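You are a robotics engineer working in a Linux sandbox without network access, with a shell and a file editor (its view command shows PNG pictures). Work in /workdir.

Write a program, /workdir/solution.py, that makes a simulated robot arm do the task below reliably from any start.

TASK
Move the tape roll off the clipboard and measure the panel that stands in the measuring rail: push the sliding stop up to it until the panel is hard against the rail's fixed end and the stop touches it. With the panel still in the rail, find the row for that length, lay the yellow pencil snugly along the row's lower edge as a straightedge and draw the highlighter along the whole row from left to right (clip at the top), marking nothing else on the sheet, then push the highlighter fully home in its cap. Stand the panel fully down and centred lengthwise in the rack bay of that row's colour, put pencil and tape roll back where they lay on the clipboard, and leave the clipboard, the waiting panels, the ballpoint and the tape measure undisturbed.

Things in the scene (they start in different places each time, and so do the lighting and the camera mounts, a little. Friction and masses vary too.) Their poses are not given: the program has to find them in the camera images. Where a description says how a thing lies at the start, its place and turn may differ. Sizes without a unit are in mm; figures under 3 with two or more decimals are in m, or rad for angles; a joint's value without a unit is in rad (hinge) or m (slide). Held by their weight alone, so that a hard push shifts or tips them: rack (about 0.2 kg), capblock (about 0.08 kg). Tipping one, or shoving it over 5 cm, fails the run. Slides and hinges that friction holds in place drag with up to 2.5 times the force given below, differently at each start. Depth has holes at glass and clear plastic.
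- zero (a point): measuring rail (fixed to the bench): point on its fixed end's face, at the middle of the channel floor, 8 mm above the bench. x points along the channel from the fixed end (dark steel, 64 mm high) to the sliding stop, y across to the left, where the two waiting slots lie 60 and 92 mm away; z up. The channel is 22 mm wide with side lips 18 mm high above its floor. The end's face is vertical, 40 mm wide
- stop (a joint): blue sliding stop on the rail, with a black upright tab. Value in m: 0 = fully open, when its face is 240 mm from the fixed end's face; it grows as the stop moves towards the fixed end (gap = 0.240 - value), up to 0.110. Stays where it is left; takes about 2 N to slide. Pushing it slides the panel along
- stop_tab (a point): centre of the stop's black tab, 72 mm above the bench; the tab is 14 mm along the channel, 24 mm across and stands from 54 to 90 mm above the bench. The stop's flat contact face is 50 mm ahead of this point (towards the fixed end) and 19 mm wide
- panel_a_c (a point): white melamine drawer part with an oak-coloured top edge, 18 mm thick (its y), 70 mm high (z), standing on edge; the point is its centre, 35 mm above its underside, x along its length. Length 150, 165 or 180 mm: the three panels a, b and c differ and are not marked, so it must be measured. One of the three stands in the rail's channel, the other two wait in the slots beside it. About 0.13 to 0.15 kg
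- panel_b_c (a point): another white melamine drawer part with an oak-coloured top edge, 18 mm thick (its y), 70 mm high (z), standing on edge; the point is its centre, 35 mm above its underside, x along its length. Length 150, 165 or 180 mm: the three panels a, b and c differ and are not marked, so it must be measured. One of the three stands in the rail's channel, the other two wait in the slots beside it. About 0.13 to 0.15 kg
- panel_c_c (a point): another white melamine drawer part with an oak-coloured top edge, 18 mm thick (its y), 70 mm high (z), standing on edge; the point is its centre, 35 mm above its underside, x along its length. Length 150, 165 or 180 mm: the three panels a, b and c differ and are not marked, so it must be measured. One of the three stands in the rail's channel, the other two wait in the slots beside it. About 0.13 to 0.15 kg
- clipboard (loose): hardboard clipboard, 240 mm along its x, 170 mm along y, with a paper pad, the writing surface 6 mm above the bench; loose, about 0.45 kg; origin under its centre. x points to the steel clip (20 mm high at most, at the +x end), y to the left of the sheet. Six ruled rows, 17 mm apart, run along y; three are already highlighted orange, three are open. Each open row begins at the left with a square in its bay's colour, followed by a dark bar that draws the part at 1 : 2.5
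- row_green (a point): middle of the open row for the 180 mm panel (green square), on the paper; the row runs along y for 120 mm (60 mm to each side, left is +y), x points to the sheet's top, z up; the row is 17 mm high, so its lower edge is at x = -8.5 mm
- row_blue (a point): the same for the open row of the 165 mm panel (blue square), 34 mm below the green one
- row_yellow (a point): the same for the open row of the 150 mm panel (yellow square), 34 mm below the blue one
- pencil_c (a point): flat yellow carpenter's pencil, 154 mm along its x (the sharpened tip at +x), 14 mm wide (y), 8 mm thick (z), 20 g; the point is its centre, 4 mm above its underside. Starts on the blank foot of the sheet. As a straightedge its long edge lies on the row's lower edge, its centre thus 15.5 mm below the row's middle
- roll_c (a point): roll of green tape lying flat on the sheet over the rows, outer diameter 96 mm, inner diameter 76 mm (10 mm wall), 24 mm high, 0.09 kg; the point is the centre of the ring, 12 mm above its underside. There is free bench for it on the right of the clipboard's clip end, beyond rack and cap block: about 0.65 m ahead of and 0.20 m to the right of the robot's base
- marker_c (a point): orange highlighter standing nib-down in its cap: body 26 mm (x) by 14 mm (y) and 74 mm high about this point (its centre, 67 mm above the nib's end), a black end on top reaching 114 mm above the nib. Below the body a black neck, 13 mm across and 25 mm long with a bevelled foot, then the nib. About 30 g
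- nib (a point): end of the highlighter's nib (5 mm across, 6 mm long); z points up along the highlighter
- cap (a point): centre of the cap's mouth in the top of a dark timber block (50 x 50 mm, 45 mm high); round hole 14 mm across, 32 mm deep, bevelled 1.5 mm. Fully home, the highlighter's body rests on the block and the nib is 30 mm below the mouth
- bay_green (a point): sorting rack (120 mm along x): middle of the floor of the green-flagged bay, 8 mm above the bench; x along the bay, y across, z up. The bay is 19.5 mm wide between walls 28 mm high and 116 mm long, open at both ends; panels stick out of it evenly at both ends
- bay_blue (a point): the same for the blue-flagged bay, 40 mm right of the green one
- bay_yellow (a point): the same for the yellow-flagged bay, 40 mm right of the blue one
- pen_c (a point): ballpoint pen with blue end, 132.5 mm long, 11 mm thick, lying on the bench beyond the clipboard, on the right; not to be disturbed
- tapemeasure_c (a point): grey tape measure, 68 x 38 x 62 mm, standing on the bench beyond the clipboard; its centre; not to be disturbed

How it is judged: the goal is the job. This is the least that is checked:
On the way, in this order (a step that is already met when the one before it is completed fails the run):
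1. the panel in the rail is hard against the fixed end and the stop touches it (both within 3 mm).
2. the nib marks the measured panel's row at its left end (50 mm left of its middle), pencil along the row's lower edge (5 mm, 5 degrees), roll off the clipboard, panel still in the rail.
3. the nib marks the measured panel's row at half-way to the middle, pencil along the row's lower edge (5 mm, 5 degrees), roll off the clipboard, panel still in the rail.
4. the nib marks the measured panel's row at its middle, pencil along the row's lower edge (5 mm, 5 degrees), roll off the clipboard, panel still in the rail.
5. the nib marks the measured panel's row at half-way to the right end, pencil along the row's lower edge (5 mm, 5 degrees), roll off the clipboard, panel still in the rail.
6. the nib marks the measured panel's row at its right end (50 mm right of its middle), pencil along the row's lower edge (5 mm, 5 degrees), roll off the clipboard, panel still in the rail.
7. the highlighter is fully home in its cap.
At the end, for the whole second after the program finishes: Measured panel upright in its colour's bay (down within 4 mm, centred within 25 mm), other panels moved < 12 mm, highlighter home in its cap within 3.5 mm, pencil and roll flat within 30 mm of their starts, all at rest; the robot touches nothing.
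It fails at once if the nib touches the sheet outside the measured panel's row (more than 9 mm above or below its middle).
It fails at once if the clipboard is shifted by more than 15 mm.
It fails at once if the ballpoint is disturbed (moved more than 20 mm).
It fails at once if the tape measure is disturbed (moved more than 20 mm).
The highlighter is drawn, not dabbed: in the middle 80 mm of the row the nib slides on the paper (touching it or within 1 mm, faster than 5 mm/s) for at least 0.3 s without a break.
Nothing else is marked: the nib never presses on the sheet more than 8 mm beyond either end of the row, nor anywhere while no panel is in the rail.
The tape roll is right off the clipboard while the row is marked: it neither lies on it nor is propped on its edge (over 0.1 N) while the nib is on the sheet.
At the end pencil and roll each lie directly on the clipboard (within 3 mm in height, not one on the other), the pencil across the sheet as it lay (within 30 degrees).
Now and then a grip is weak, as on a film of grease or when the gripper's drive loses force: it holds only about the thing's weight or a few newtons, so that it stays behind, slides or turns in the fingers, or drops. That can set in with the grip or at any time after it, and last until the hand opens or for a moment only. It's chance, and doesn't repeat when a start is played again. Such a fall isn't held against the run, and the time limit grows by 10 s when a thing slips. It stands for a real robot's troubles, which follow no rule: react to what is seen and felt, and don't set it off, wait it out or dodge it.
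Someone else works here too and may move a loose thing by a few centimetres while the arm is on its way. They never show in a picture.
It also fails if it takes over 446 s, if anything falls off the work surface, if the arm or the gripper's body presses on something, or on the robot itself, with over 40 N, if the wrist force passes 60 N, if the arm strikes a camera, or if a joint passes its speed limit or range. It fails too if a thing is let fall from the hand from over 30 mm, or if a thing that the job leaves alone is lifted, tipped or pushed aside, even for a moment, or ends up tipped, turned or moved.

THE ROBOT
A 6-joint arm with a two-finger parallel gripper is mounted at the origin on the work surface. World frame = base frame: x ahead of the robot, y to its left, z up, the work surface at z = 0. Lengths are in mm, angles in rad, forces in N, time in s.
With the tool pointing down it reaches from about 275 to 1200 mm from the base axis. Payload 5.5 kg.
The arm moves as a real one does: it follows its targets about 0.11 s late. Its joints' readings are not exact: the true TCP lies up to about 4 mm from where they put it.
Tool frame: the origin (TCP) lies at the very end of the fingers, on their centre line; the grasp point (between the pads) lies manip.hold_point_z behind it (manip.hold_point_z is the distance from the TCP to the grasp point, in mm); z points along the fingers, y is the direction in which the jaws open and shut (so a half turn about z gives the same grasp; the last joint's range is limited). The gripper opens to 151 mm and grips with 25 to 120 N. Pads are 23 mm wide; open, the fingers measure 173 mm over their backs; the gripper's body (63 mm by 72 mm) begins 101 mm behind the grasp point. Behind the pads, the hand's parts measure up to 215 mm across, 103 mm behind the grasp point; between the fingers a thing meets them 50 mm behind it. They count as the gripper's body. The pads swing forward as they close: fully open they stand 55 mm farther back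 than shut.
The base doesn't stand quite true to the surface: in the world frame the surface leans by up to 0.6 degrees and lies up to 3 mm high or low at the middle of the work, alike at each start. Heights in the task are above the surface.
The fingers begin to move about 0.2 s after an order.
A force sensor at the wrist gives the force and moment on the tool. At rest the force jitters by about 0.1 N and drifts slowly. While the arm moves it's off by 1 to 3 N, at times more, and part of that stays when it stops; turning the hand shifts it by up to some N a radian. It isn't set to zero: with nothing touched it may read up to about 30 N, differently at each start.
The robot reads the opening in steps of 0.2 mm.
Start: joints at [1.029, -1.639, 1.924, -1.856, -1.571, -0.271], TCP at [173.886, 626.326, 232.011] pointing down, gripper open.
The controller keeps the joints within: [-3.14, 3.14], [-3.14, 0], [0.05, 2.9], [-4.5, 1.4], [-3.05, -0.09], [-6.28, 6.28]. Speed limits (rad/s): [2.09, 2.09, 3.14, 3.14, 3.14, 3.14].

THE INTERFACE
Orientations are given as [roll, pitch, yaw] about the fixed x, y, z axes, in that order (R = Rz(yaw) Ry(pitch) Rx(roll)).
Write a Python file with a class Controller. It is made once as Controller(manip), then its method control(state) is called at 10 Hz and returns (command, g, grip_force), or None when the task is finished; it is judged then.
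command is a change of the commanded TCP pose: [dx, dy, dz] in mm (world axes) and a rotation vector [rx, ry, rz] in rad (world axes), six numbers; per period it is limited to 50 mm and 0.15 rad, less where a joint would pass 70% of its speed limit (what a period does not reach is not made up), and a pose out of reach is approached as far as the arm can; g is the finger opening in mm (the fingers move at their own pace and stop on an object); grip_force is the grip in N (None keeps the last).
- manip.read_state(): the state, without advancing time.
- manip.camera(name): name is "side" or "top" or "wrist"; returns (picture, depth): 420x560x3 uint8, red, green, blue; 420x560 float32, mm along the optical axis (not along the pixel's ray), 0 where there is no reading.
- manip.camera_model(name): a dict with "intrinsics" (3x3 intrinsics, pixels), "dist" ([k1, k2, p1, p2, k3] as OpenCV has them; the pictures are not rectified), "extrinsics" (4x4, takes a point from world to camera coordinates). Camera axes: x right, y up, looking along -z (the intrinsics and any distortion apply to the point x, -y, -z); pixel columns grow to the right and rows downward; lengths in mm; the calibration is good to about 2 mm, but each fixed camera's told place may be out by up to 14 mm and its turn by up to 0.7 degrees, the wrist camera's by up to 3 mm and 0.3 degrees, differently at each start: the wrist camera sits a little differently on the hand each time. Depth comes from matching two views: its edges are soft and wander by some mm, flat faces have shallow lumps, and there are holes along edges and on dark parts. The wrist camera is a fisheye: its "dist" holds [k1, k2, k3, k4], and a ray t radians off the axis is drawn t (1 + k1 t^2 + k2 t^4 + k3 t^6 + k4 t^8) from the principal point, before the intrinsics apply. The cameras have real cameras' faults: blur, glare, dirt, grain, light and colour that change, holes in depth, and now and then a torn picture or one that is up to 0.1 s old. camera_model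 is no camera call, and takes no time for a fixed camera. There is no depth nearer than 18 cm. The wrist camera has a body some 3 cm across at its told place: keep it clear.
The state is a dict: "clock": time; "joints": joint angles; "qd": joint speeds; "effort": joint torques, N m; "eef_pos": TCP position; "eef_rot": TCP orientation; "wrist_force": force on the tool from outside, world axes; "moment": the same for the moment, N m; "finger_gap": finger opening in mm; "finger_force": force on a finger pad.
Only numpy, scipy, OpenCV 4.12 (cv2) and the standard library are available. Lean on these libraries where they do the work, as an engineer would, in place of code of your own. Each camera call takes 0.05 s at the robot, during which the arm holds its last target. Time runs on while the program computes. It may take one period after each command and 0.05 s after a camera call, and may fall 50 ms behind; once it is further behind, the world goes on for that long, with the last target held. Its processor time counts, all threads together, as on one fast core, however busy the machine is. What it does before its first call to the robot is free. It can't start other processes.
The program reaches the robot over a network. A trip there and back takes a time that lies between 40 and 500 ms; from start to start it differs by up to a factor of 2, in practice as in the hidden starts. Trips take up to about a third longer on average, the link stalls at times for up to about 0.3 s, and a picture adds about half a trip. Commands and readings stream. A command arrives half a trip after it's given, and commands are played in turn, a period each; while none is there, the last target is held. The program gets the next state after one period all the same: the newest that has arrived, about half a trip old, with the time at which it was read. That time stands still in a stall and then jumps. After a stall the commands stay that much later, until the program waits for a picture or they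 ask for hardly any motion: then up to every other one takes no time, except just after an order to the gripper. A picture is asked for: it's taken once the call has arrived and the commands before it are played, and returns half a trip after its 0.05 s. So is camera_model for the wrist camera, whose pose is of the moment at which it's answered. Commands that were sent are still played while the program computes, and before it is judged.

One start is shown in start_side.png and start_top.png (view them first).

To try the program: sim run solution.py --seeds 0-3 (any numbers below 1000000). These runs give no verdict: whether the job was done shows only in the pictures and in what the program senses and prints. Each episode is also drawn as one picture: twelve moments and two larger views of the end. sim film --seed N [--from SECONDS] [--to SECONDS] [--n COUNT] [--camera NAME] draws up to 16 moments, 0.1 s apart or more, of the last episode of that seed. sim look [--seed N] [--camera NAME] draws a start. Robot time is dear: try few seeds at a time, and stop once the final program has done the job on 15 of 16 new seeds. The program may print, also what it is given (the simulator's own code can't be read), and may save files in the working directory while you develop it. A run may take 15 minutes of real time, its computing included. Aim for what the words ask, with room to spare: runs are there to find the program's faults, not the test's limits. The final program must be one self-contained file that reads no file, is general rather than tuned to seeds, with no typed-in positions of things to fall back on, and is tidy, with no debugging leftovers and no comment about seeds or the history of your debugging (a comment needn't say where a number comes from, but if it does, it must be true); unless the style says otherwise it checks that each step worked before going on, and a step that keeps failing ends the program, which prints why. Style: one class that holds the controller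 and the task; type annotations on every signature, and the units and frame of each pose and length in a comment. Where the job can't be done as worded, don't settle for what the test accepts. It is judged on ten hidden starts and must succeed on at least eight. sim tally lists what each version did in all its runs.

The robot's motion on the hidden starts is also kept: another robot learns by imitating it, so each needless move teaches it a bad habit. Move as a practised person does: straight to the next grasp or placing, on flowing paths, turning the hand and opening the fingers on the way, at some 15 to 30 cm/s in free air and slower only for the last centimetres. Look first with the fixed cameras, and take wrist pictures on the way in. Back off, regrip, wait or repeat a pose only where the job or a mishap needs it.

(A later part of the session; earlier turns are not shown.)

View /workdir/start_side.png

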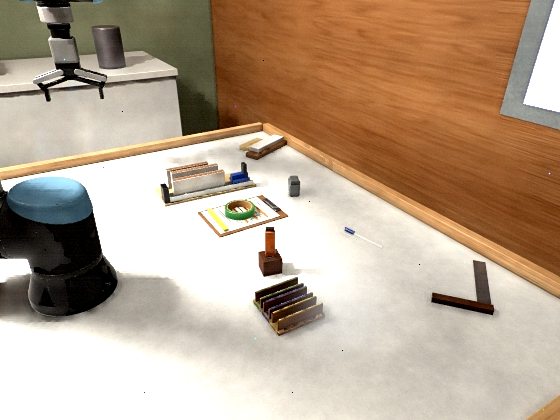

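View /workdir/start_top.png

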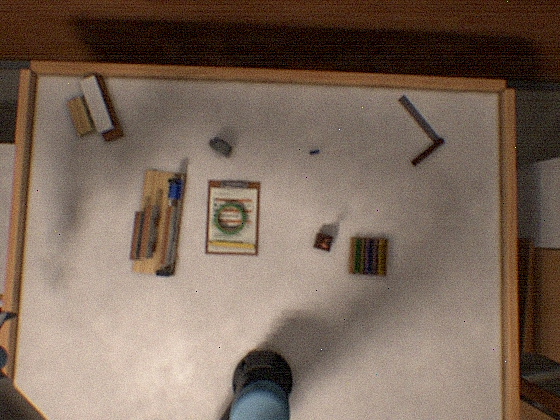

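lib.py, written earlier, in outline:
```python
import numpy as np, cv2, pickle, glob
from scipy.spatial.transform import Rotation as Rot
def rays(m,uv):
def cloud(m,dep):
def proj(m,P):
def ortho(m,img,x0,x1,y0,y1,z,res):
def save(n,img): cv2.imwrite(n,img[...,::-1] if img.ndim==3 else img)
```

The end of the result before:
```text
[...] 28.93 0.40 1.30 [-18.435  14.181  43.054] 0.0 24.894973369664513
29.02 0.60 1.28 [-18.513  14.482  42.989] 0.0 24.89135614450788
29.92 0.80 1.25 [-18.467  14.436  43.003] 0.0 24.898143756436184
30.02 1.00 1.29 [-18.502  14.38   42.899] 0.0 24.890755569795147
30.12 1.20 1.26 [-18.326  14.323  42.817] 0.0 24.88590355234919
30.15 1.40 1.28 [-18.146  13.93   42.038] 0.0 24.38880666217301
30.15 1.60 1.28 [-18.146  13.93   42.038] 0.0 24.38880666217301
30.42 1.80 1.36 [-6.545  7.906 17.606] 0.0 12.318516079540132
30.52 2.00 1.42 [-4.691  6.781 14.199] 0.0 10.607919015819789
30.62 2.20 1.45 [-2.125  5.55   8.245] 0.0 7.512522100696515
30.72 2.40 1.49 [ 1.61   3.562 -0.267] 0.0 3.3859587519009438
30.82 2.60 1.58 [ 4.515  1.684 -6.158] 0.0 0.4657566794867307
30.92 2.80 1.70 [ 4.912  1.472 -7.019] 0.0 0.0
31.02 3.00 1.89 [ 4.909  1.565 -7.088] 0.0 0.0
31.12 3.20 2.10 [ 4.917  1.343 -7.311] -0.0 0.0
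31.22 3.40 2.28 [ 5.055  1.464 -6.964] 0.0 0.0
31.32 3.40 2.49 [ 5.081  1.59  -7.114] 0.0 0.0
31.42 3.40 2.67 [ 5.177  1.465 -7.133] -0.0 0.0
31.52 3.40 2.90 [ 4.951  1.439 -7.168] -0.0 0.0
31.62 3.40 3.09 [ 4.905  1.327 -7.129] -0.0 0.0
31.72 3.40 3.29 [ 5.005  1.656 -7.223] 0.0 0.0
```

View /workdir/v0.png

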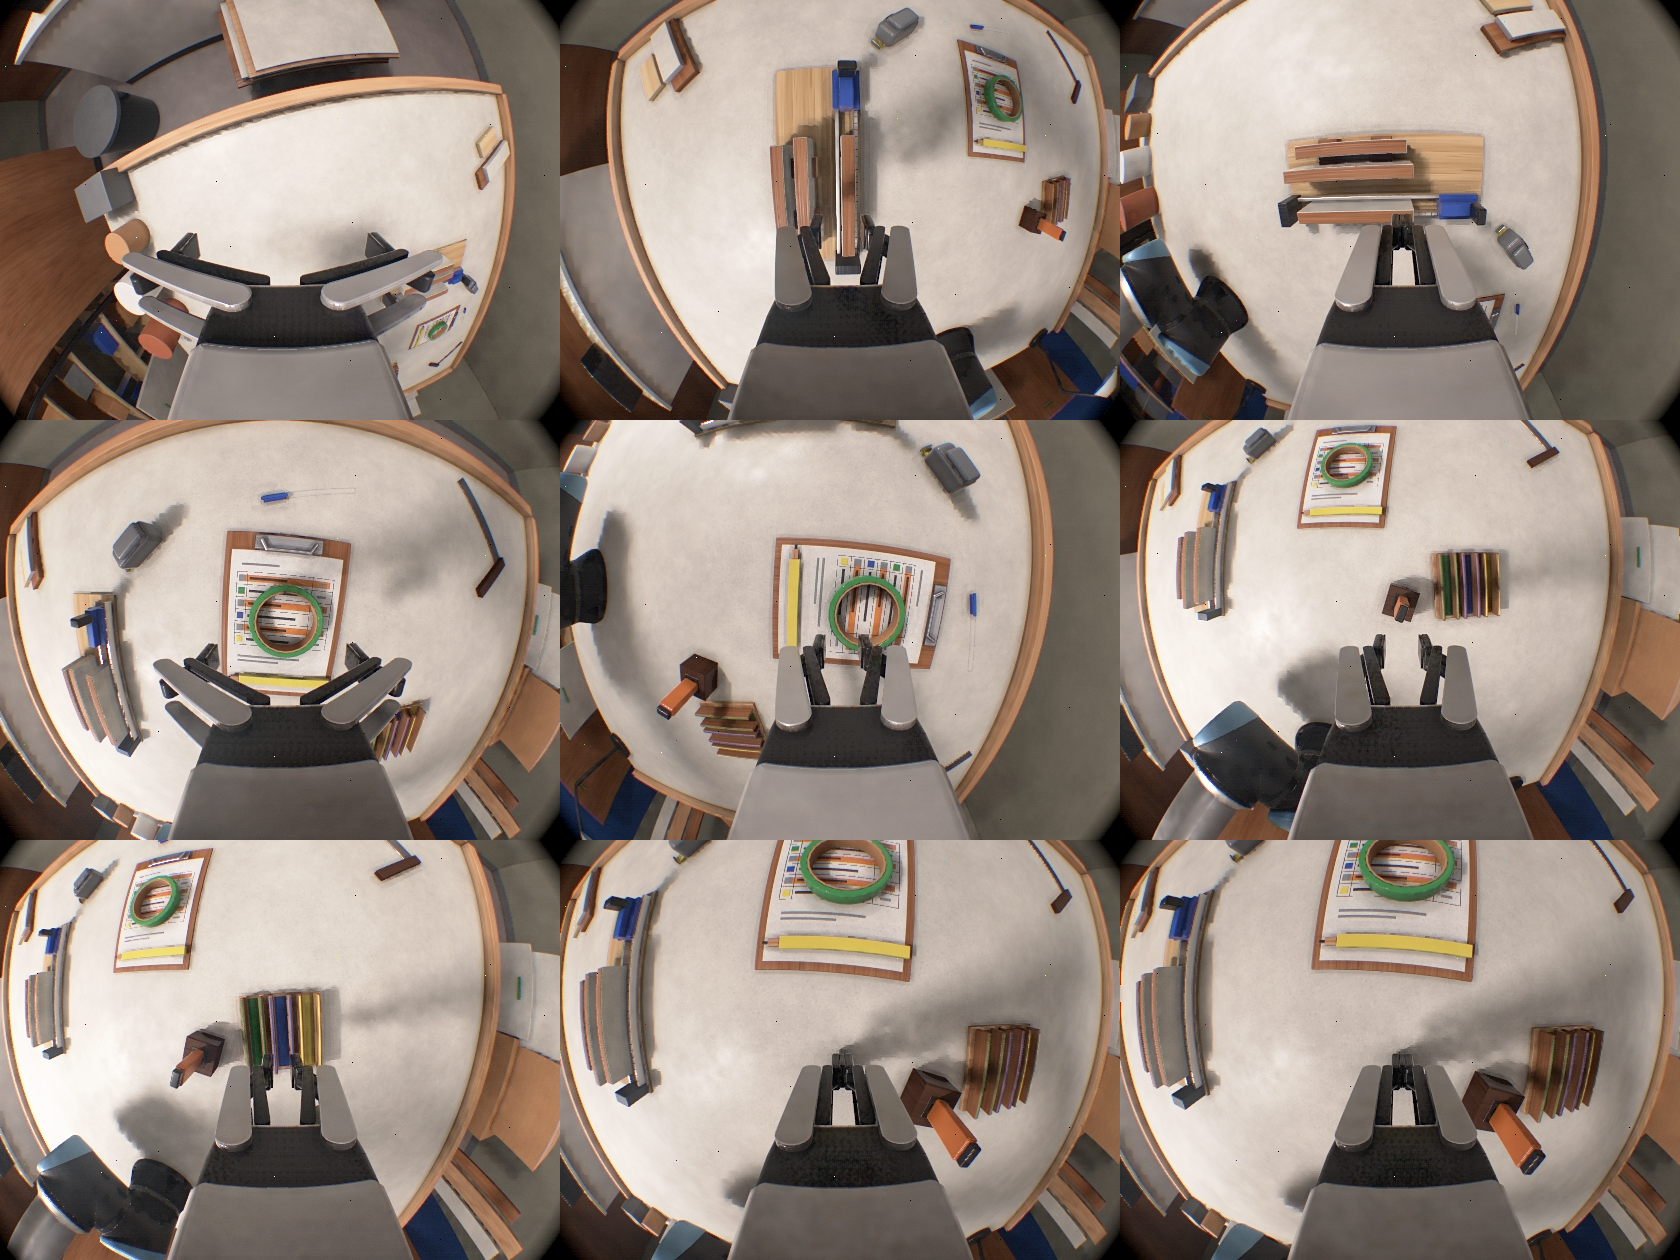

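```bash
cd /workdir; cat > a4.py <<'E'
from lib import *
o=pickle.load(open('d/w_0.pk','rb'));V=o['views']
def crop(n,u,v,w,h,k): 
    im,d,m=V[n][:3];P=cloud(m,d);c=np.s_[v:v+h,u:u+w]
    return np.vstack([cv2.resize(x[c],None,fx=k,fy=k,interpolation=cv2.INTER_CUBIC) for x in (im,hcol(P[...,2],-10,130))])
save('v.png',np.hstack([crop('rail0',200,50,130,230,3),crop('rail90',150,70,240,230,3),crop('roll0',200,80,180,230,3)]))
save('v2.png',np.hstack([crop('mk',250,115,140,130,6),crop('rack',200,135,150,130,6)]))
for n,v in V.items():
    P=cloud(v[2],v[1]);c=v[4]
    k=np.isfinite(P[...,2])&(np.abs(P[...,2])<15)&(np.hypot(P[...,0]-c[0],P[...,1]-c[1])<300);p=P[k]
    A=np.c_[p[:,0]-c[0],p[:,1]-c[1],np.ones(len(p))];k=np.ones(len(p),bool)
    for t in (6,4,3,2,2,2):
        w=np.linalg.lstsq(A[k],p[k,2],rcond=None)[0];k=np.abs(p[:,2]-A@w)<t
    print(n,c,w*[1000,1000,1],(p[:,2]-A@w)[k].std(),k.mean(),'at touch',w@[426-c[0],-93-c[1],1])
E
python3 a4.py
```

View /workdir/v.png

View /workdir/v2.png

```text
start [173.885 626.297 231.988   1.3     0.      0.   ] [-10.622   2.941   9.066] 0.9210718471474599 0.935281761552948 at touch 4.272703444909999
rail0 [484.342 242.221 130.     -0.131   0.      0.   ] [-10.584   6.371   3.949] 0.8270430107292449 0.816282511098292 at touch 2.430861902247556
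rail90 [563.658 231.779 130.      1.44    0.      0.   ] [-13.652   2.178   3.266] 0.8322067848124296 0.8032683529619449 at touch 4.438313659129707
roll0 [636. -93.  70.   0.   0.   0.] [-12.384   7.597   0.62 ] 0.7847497319116743 0.7309362354723675 at touch 3.2205378900995263
roll90 [ 616.    -123.      60.       1.571    0.       0.   ] [-14.897   2.934   0.604] 0.7812813838245851 0.7425683709869203 at touch 3.5223165651875226
mk [ 362. -195.  170.    0.    0.    0.] [-13.428   9.527   2.55 ] 0.86547488659976 0.8123781388478581 at touch 2.6620668663725295
rack [ 402.007 -315.524  110.       0.026    0.       0.   ] [-13.047   9.445   1.354] 0.8091444398610059 0.8678140032068412 at touch 3.1427536393487543
bench [426. -93.  10.   0.   0.   0.] [-12.929   8.083   2.312] 0.7124023440930668 0.7842287694974004 at touch 2.3116215141768297
touch [426.  -93.    0.4   0.    0.    0. ] [-13.069   8.208   2.193] 0.7046843393393779 0.8090729514338261 at touch 2.192729530304287
```

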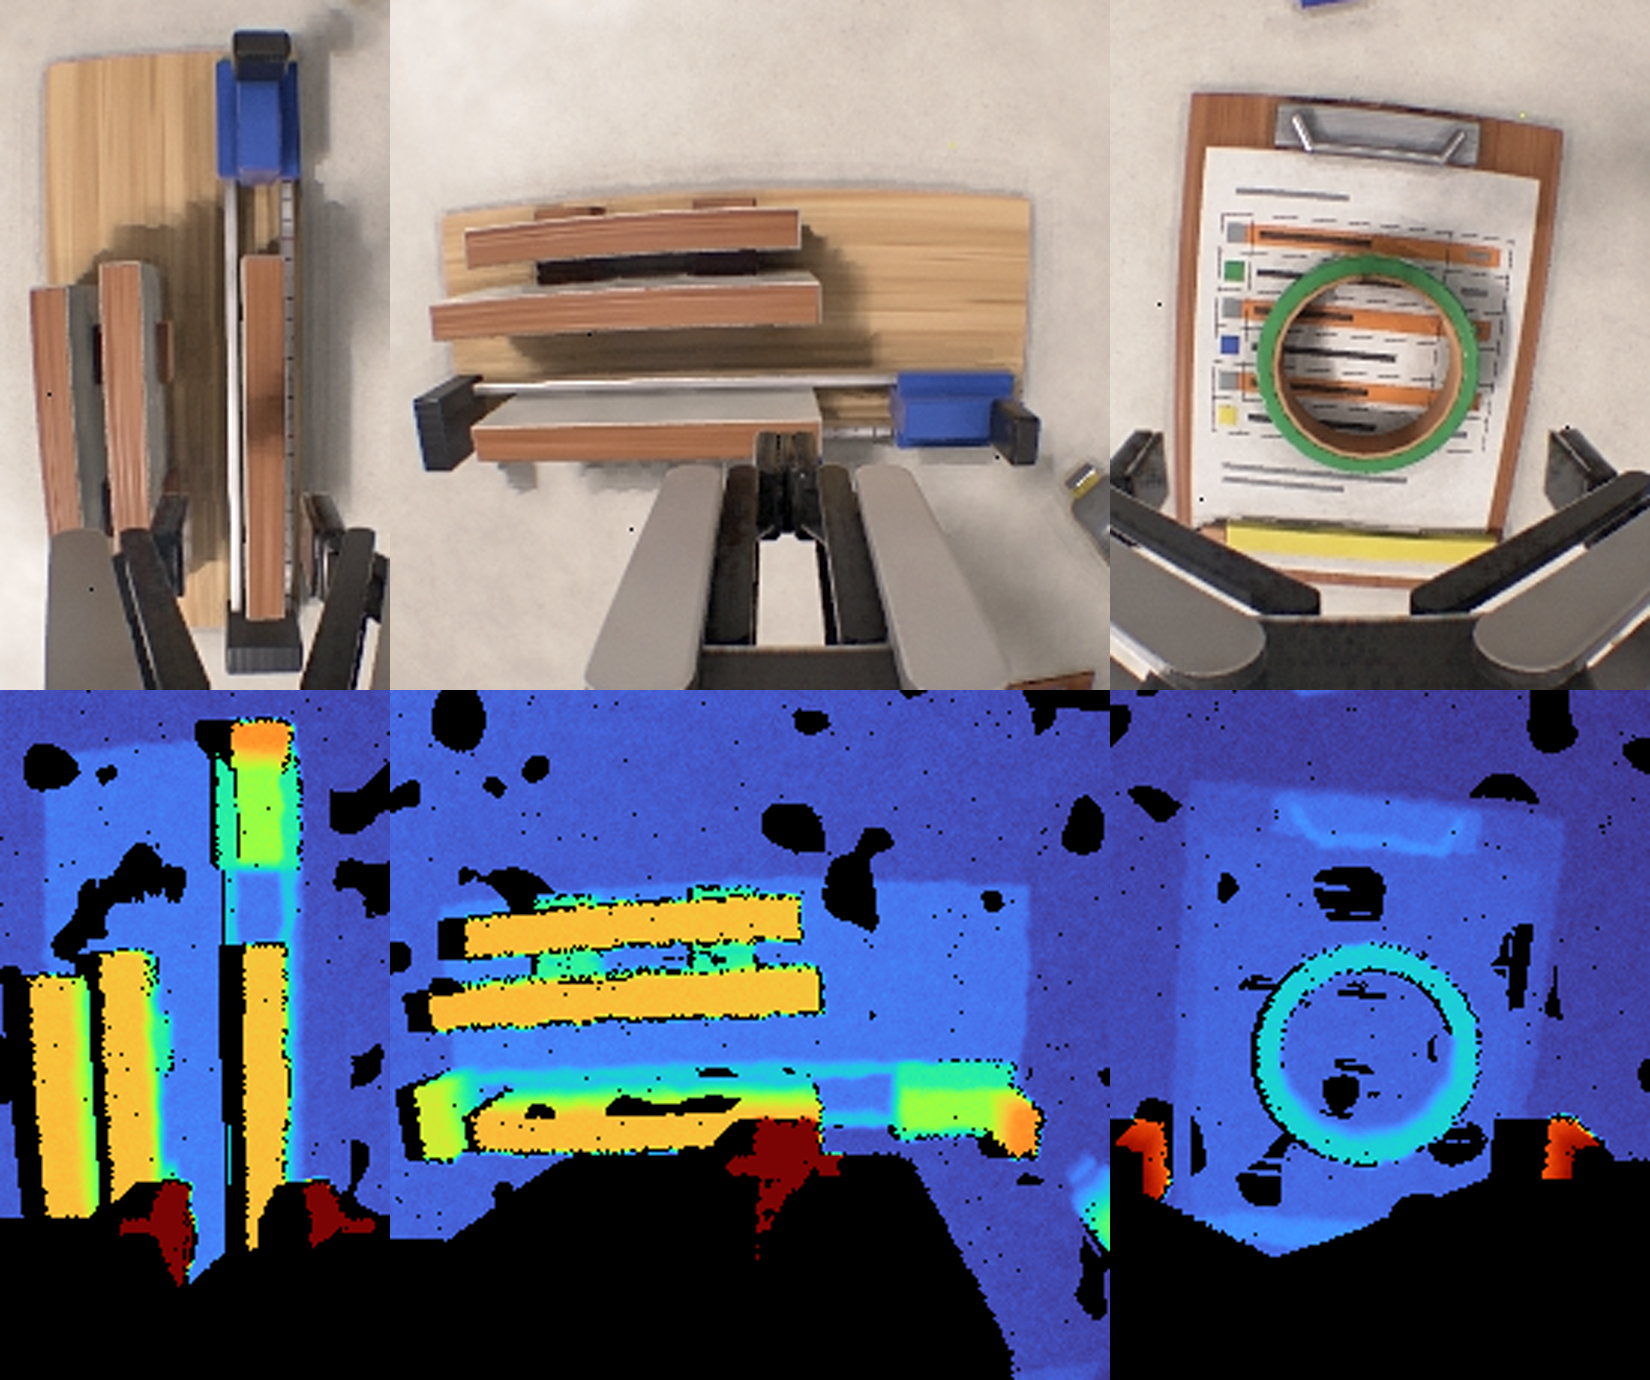

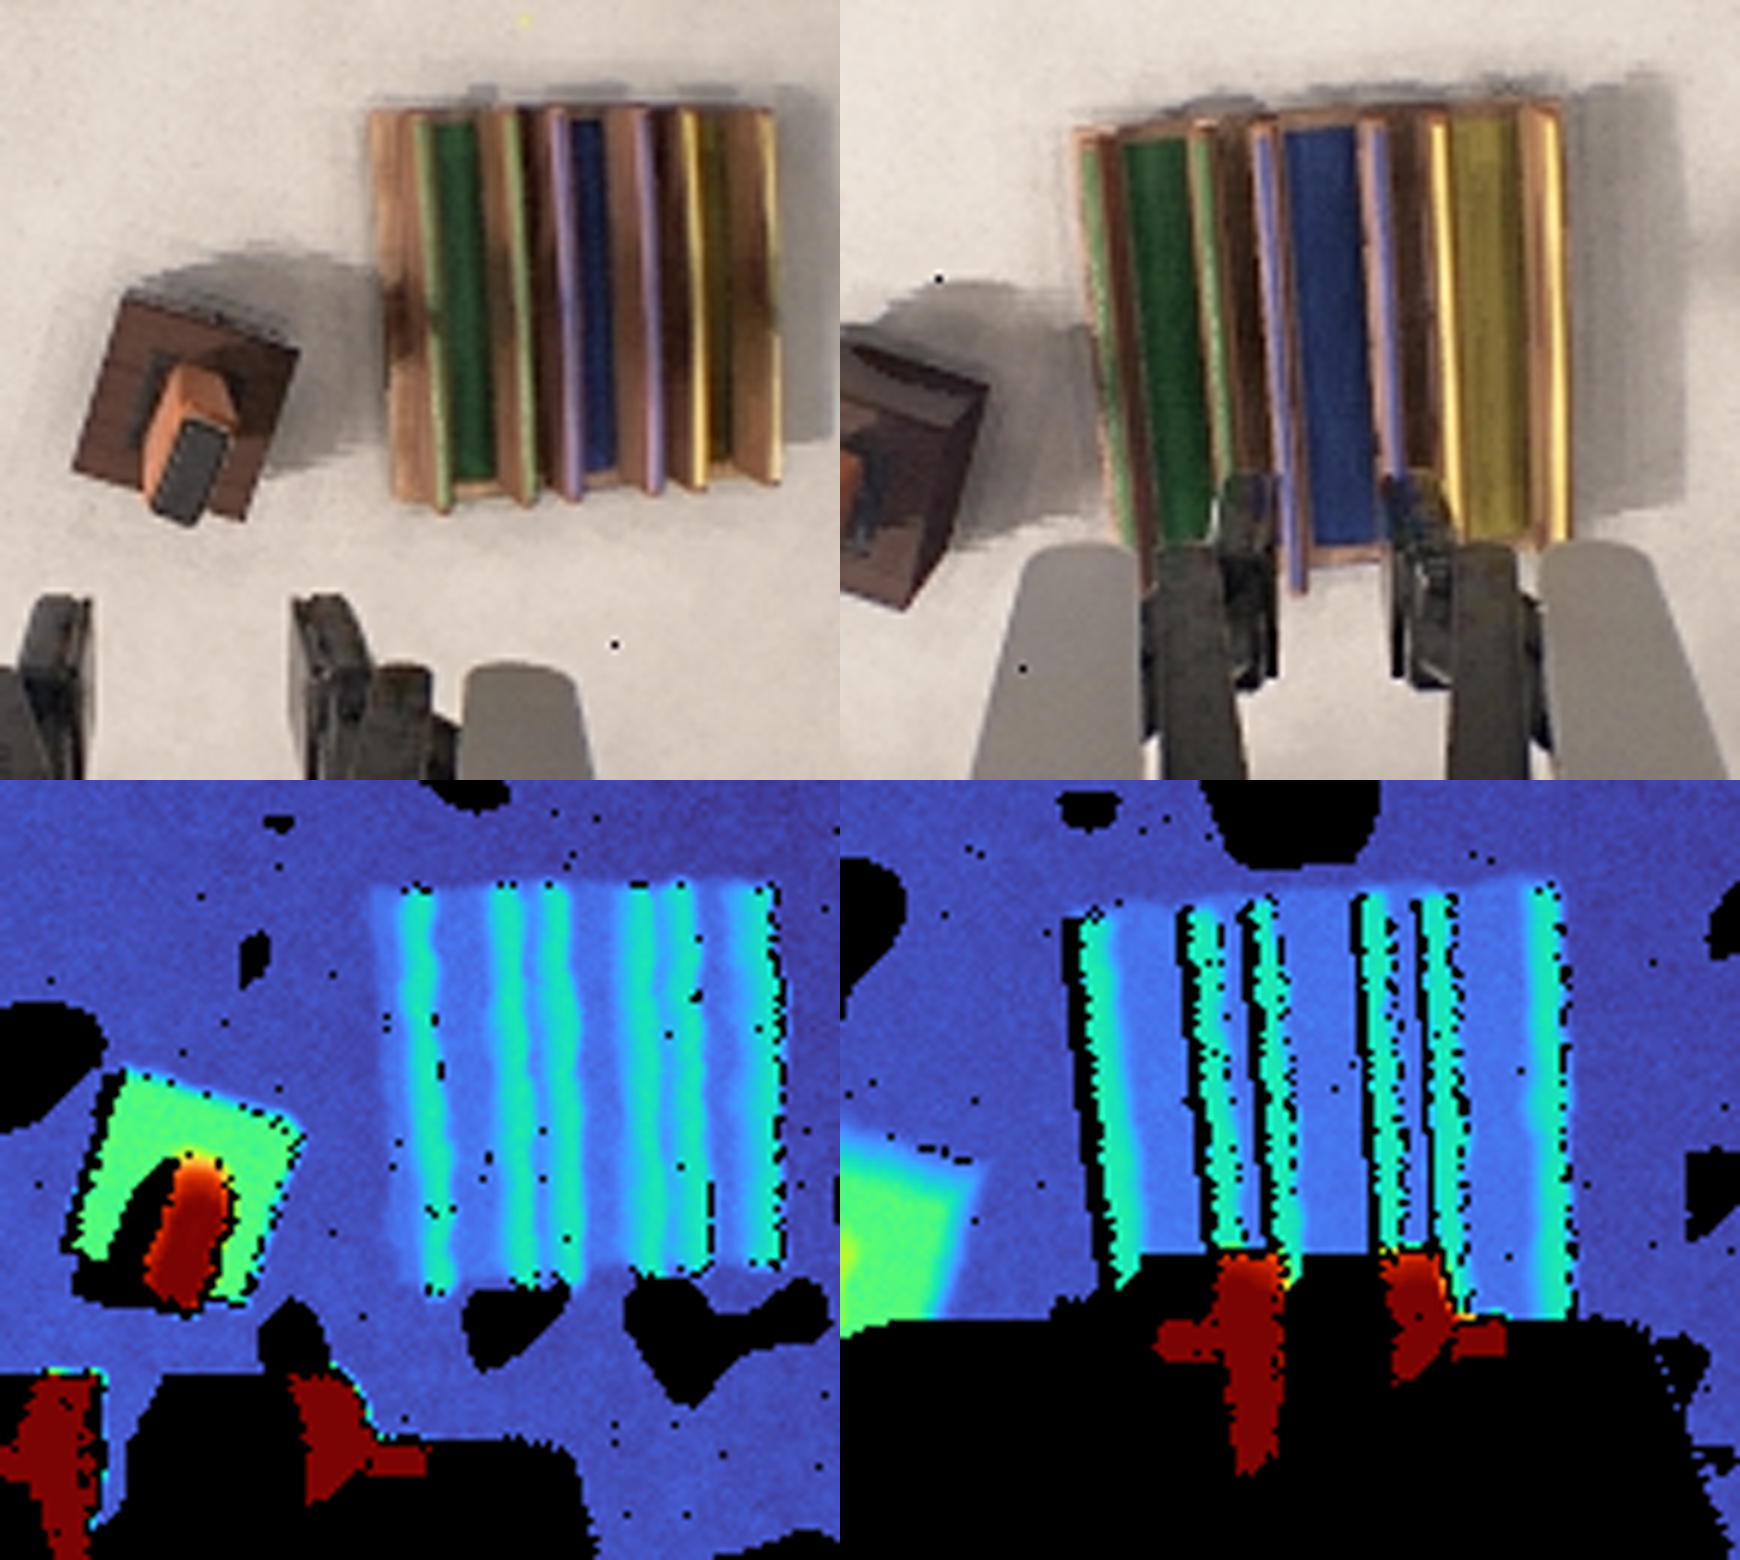

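```bash
cd /workdir; cat > a5.py <<'E'
from lib import *
r=[]
for s in (0,2,9):
    o=pickle.load(open(f'd/s_{s:02d}.pk','rb'));im=o['wrist'][0][0]
    r.append(cv2.resize(im[220:360,110:460],None,fx=5,fy=5,interpolation=cv2.INTER_CUBIC))
save('v.png',np.vstack(r[:2]))
o=pickle.load(open('d/w_0.pk','rb'));V=o['views']
def crop(n,u,v,w,h,k): return cv2.resize(((V[n][0][v:v+h,u:u+w]/255.)**.6*255).astype(np.uint8),None,fx=k,fy=k,interpolation=cv2.INTER_CUBIC)
save('v2.png',np.vstack([np.hstack([crop('mk',240,200,90,70,10),crop('bench',240,200,90,70,10)]),np.hstack([crop('roll0',170,210,90,70,10),crop('roll0',310,210,90,70,10)])]))
for n in ('mk','bench','rail0','rack'):
    im,d,m,st=V[n][:4];P=cloud(m,d);R=Rot.from_euler('xyz',st['eef_rot']).as_matrix();Q=(P-st['eef_pos'])@R
    print(n)
    for v in range(212,240,3): print(v,np.round(Q[v,[262,264,266,278,280,286,288,300,302]][:,[0,2]].ravel(),1))
E
python3 a5.py
```

View /workdir/v.png

View /workdir/v2.png

```text
mk
212 [-40.4 164.3 -40.8 165.6 -40.8 165.5 -41.4 167.4 -41.3 167.1 -41.6 167.9 -40.9 165.6   nan   nan   nan   nan]
215 [  2.   18.3   8.9  -2.4   nan   nan   nan   nan   nan   nan   nan   nan   nan   nan  11.3  -9.8  11.7 -11.1]
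218 [  9.4 -13.5   9.9 -15.2   nan   nan   nan   nan   nan   nan   nan   nan   nan   nan  10.3 -16.6  10.8 -18.1]
221 [ 10.1 -24.5   nan   nan   nan   nan   nan   nan   nan   nan   nan   nan   nan   nan  10.  -24.6  10.6 -26.2]
224 [  9.8 -32.1   5.8 -21.4   nan   nan   nan   nan   nan   nan   nan   nan   nan   nan   9.6 -31.8  10.1 -33.2]
227 [  9.2 -38.4   1.7 -19.2   nan   nan   nan   nan   nan   nan   nan   nan   nan   nan   nan   nan   9.9 -40.2]
230 [  6.4 -38.7  -0.9 -20.8   nan   nan   nan   nan   nan   nan   nan   nan   nan   nan   nan   nan   6.2 -38.4]
233 [  3.5 -38.8  -2.3 -25.3   nan   nan   nan   nan   nan   nan   nan   nan   nan   nan   nan   nan   3.4 -39. ]
236 [  0.7 -39.5   nan   nan   nan   nan   nan   nan   nan   nan   nan   nan   nan   nan   nan   nan   nan   nan]
239 [ -2.6 -39.    nan   nan   nan   nan   nan   nan   nan   nan   nan   nan   nan   nan   nan   nan   nan   nan]
bench
212 [8.9 8.2 8.7 9.  8.9 8.4 9.1 7.6 8.9 8.1 9.5 6.2 9.4 6.6 8.7 8.6 8.9 8. ]
215 [  5.6   7.5   5.4   8.2   5.2   8.7  11.6 -10.7  10.4  -7.1  11.   -8.8  11.7 -11.    5.2   8.5   5.2   8.7]
218 [  1.8   8.3   1.9   7.9   2.2   7.   11.3 -19.3  10.4 -16.7  11.5 -19.9  11.7 -20.3   2.1   7.1   2.3   6.4]
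221 [ -1.4   7.2  -1.6   7.7   nan   nan  10.9 -26.8  10.4 -25.6  11.7 -29.   11.2 -27.6  -2.2   9.   -1.6   7.5]
224 [  nan   nan   nan   nan   nan   nan  10.7 -34.4  10.5 -33.8  11.4 -36.3  11.6 -36.9  -3.5   2.8  -5.6   8.3]
227 [ 12.8 -47.5  12.6 -46.8  12.8 -47.3  10.1 -40.5   8.5 -36.4   nan   nan   nan   nan   nan   nan   nan   nan]
230 [ 12.4 -53.3  13.2 -55.3  12.8 -54.3   7.4 -41.2   5.5 -36.4   7.8 -42.1   7.9 -42.4   nan   nan   nan   nan]
233 [  nan   nan   nan   nan   nan   nan   4.2 -40.6   2.9 -37.6   4.5 -41.3   nan   nan   nan   nan   nan   nan]
236 [  nan   nan   nan   nan   nan   nan   2.  -42.3   0.6 -39.1   nan   nan   nan   nan   nan   nan   nan   nan]
239 [  nan   nan   nan   nan   nan   nan  -0.9 -42.5  -1.9 -40.5   nan   nan   nan   nan   nan   nan   nan   nan]
rail0
212 [-25.8 118.2 -25.5 117.3 -25.9 118.3   nan   nan   nan   nan  -3.6  47.7  -3.5  47.5 -26.7 120.5 -27.9 124.4]
215 [  nan   nan -24.8  99.3 -31.2 118.7   nan   nan   nan   nan  -7.3  46.5  -7.4  46.8   nan   nan   nan   nan]
218 [  2.5   6.3 -35.7 116.6 -36.3 118.    nan   nan   nan   nan -12.   48.1 -12.1  48.3   nan   nan  11.8 -20.7]
221 [  nan   nan -41.3 117.2 -41.  116.3   nan   nan   nan   nan -15.9  47.  -16.2  47.9   nan   nan  10.5 -26. ]
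224 [  1.1  -9.1 -41.3 103.2 -46.7 117.4   nan   nan   nan   nan -20.4  47.7   nan   nan   nan   nan   nan   nan]
227 [  2.6 -21.4 -24.8  48.  -52.1 117.4   nan   nan   nan   nan   nan   nan   nan   nan   nan   nan   nan   nan]
230 [ -1.4 -19.5   nan   nan -57.5 117.2   nan   nan   nan   nan   nan   nan   nan   nan   nan   nan   nan   nan]
233 [  nan   nan   nan   nan -63.  117.1   nan   nan   nan   nan   nan   nan   nan   nan   nan   nan   nan   nan]
236 [ -4.2 -28.4   nan   nan -68.1 115.9   nan   nan   nan   nan   nan   nan   nan   nan   nan   nan   nan   nan]
239 [ -8.6 -25.8   nan   nan -74.6 117.7   nan   nan   nan   nan   nan   nan   nan   nan   nan   nan   nan   nan]
rack
212 [  nan   nan  -8.5  63.4  -8.6  63.6 -20.1  99.9 -20.3 100.5 -20.   99.5   nan   nan -11.   70.8 -11.9  73.7]
215 [  nan   nan  11.9 -11.3  11.9 -11.6   nan   nan   nan   nan   nan   nan   nan   nan   nan   nan -16.6  74.1]
218 [  nan   nan  11.4 -19.6  11.8 -20.6   nan   nan   nan   nan   nan   nan   nan   nan  -1.5  17.6 -19.1  68.1]
221 [  nan   nan  11.4 -28.1  11.7 -29.1   nan   nan   nan   nan   nan   nan   nan   nan   6.7 -15.5   nan   nan]
224 [ 10.4 -33.6  11.  -35.3  11.6 -36.9   nan   nan   nan   nan   nan   nan   nan   nan  11.8 -37.5  -1.1  -3.4]
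227 [ 11.7 -44.7  10.5 -41.5  10.7 -42.    nan   nan   nan   nan   nan   nan   nan   nan  10.9 -42.8  11.8 -45.1]
230 [  nan   nan   8.9 -44.7   8.4 -43.6   nan   nan   nan   nan   nan   nan   nan   nan   nan   nan  12.6 -54. ]
233 [  nan   nan   nan   nan   6.  -44.7   nan   nan   nan   nan   nan   nan   nan   nan   nan   nan   nan   nan]
236 [  nan   nan   4.7 -48.5   3.1 -44.8   nan   nan   nan   nan   nan   nan   nan   nan   nan   nan   nan   nan]
239 [  nan   nan   nan   nan  -0.3 -44.    nan   nan   nan   nan   nan   nan   nan   nan   nan   nan   nan   nan]
```

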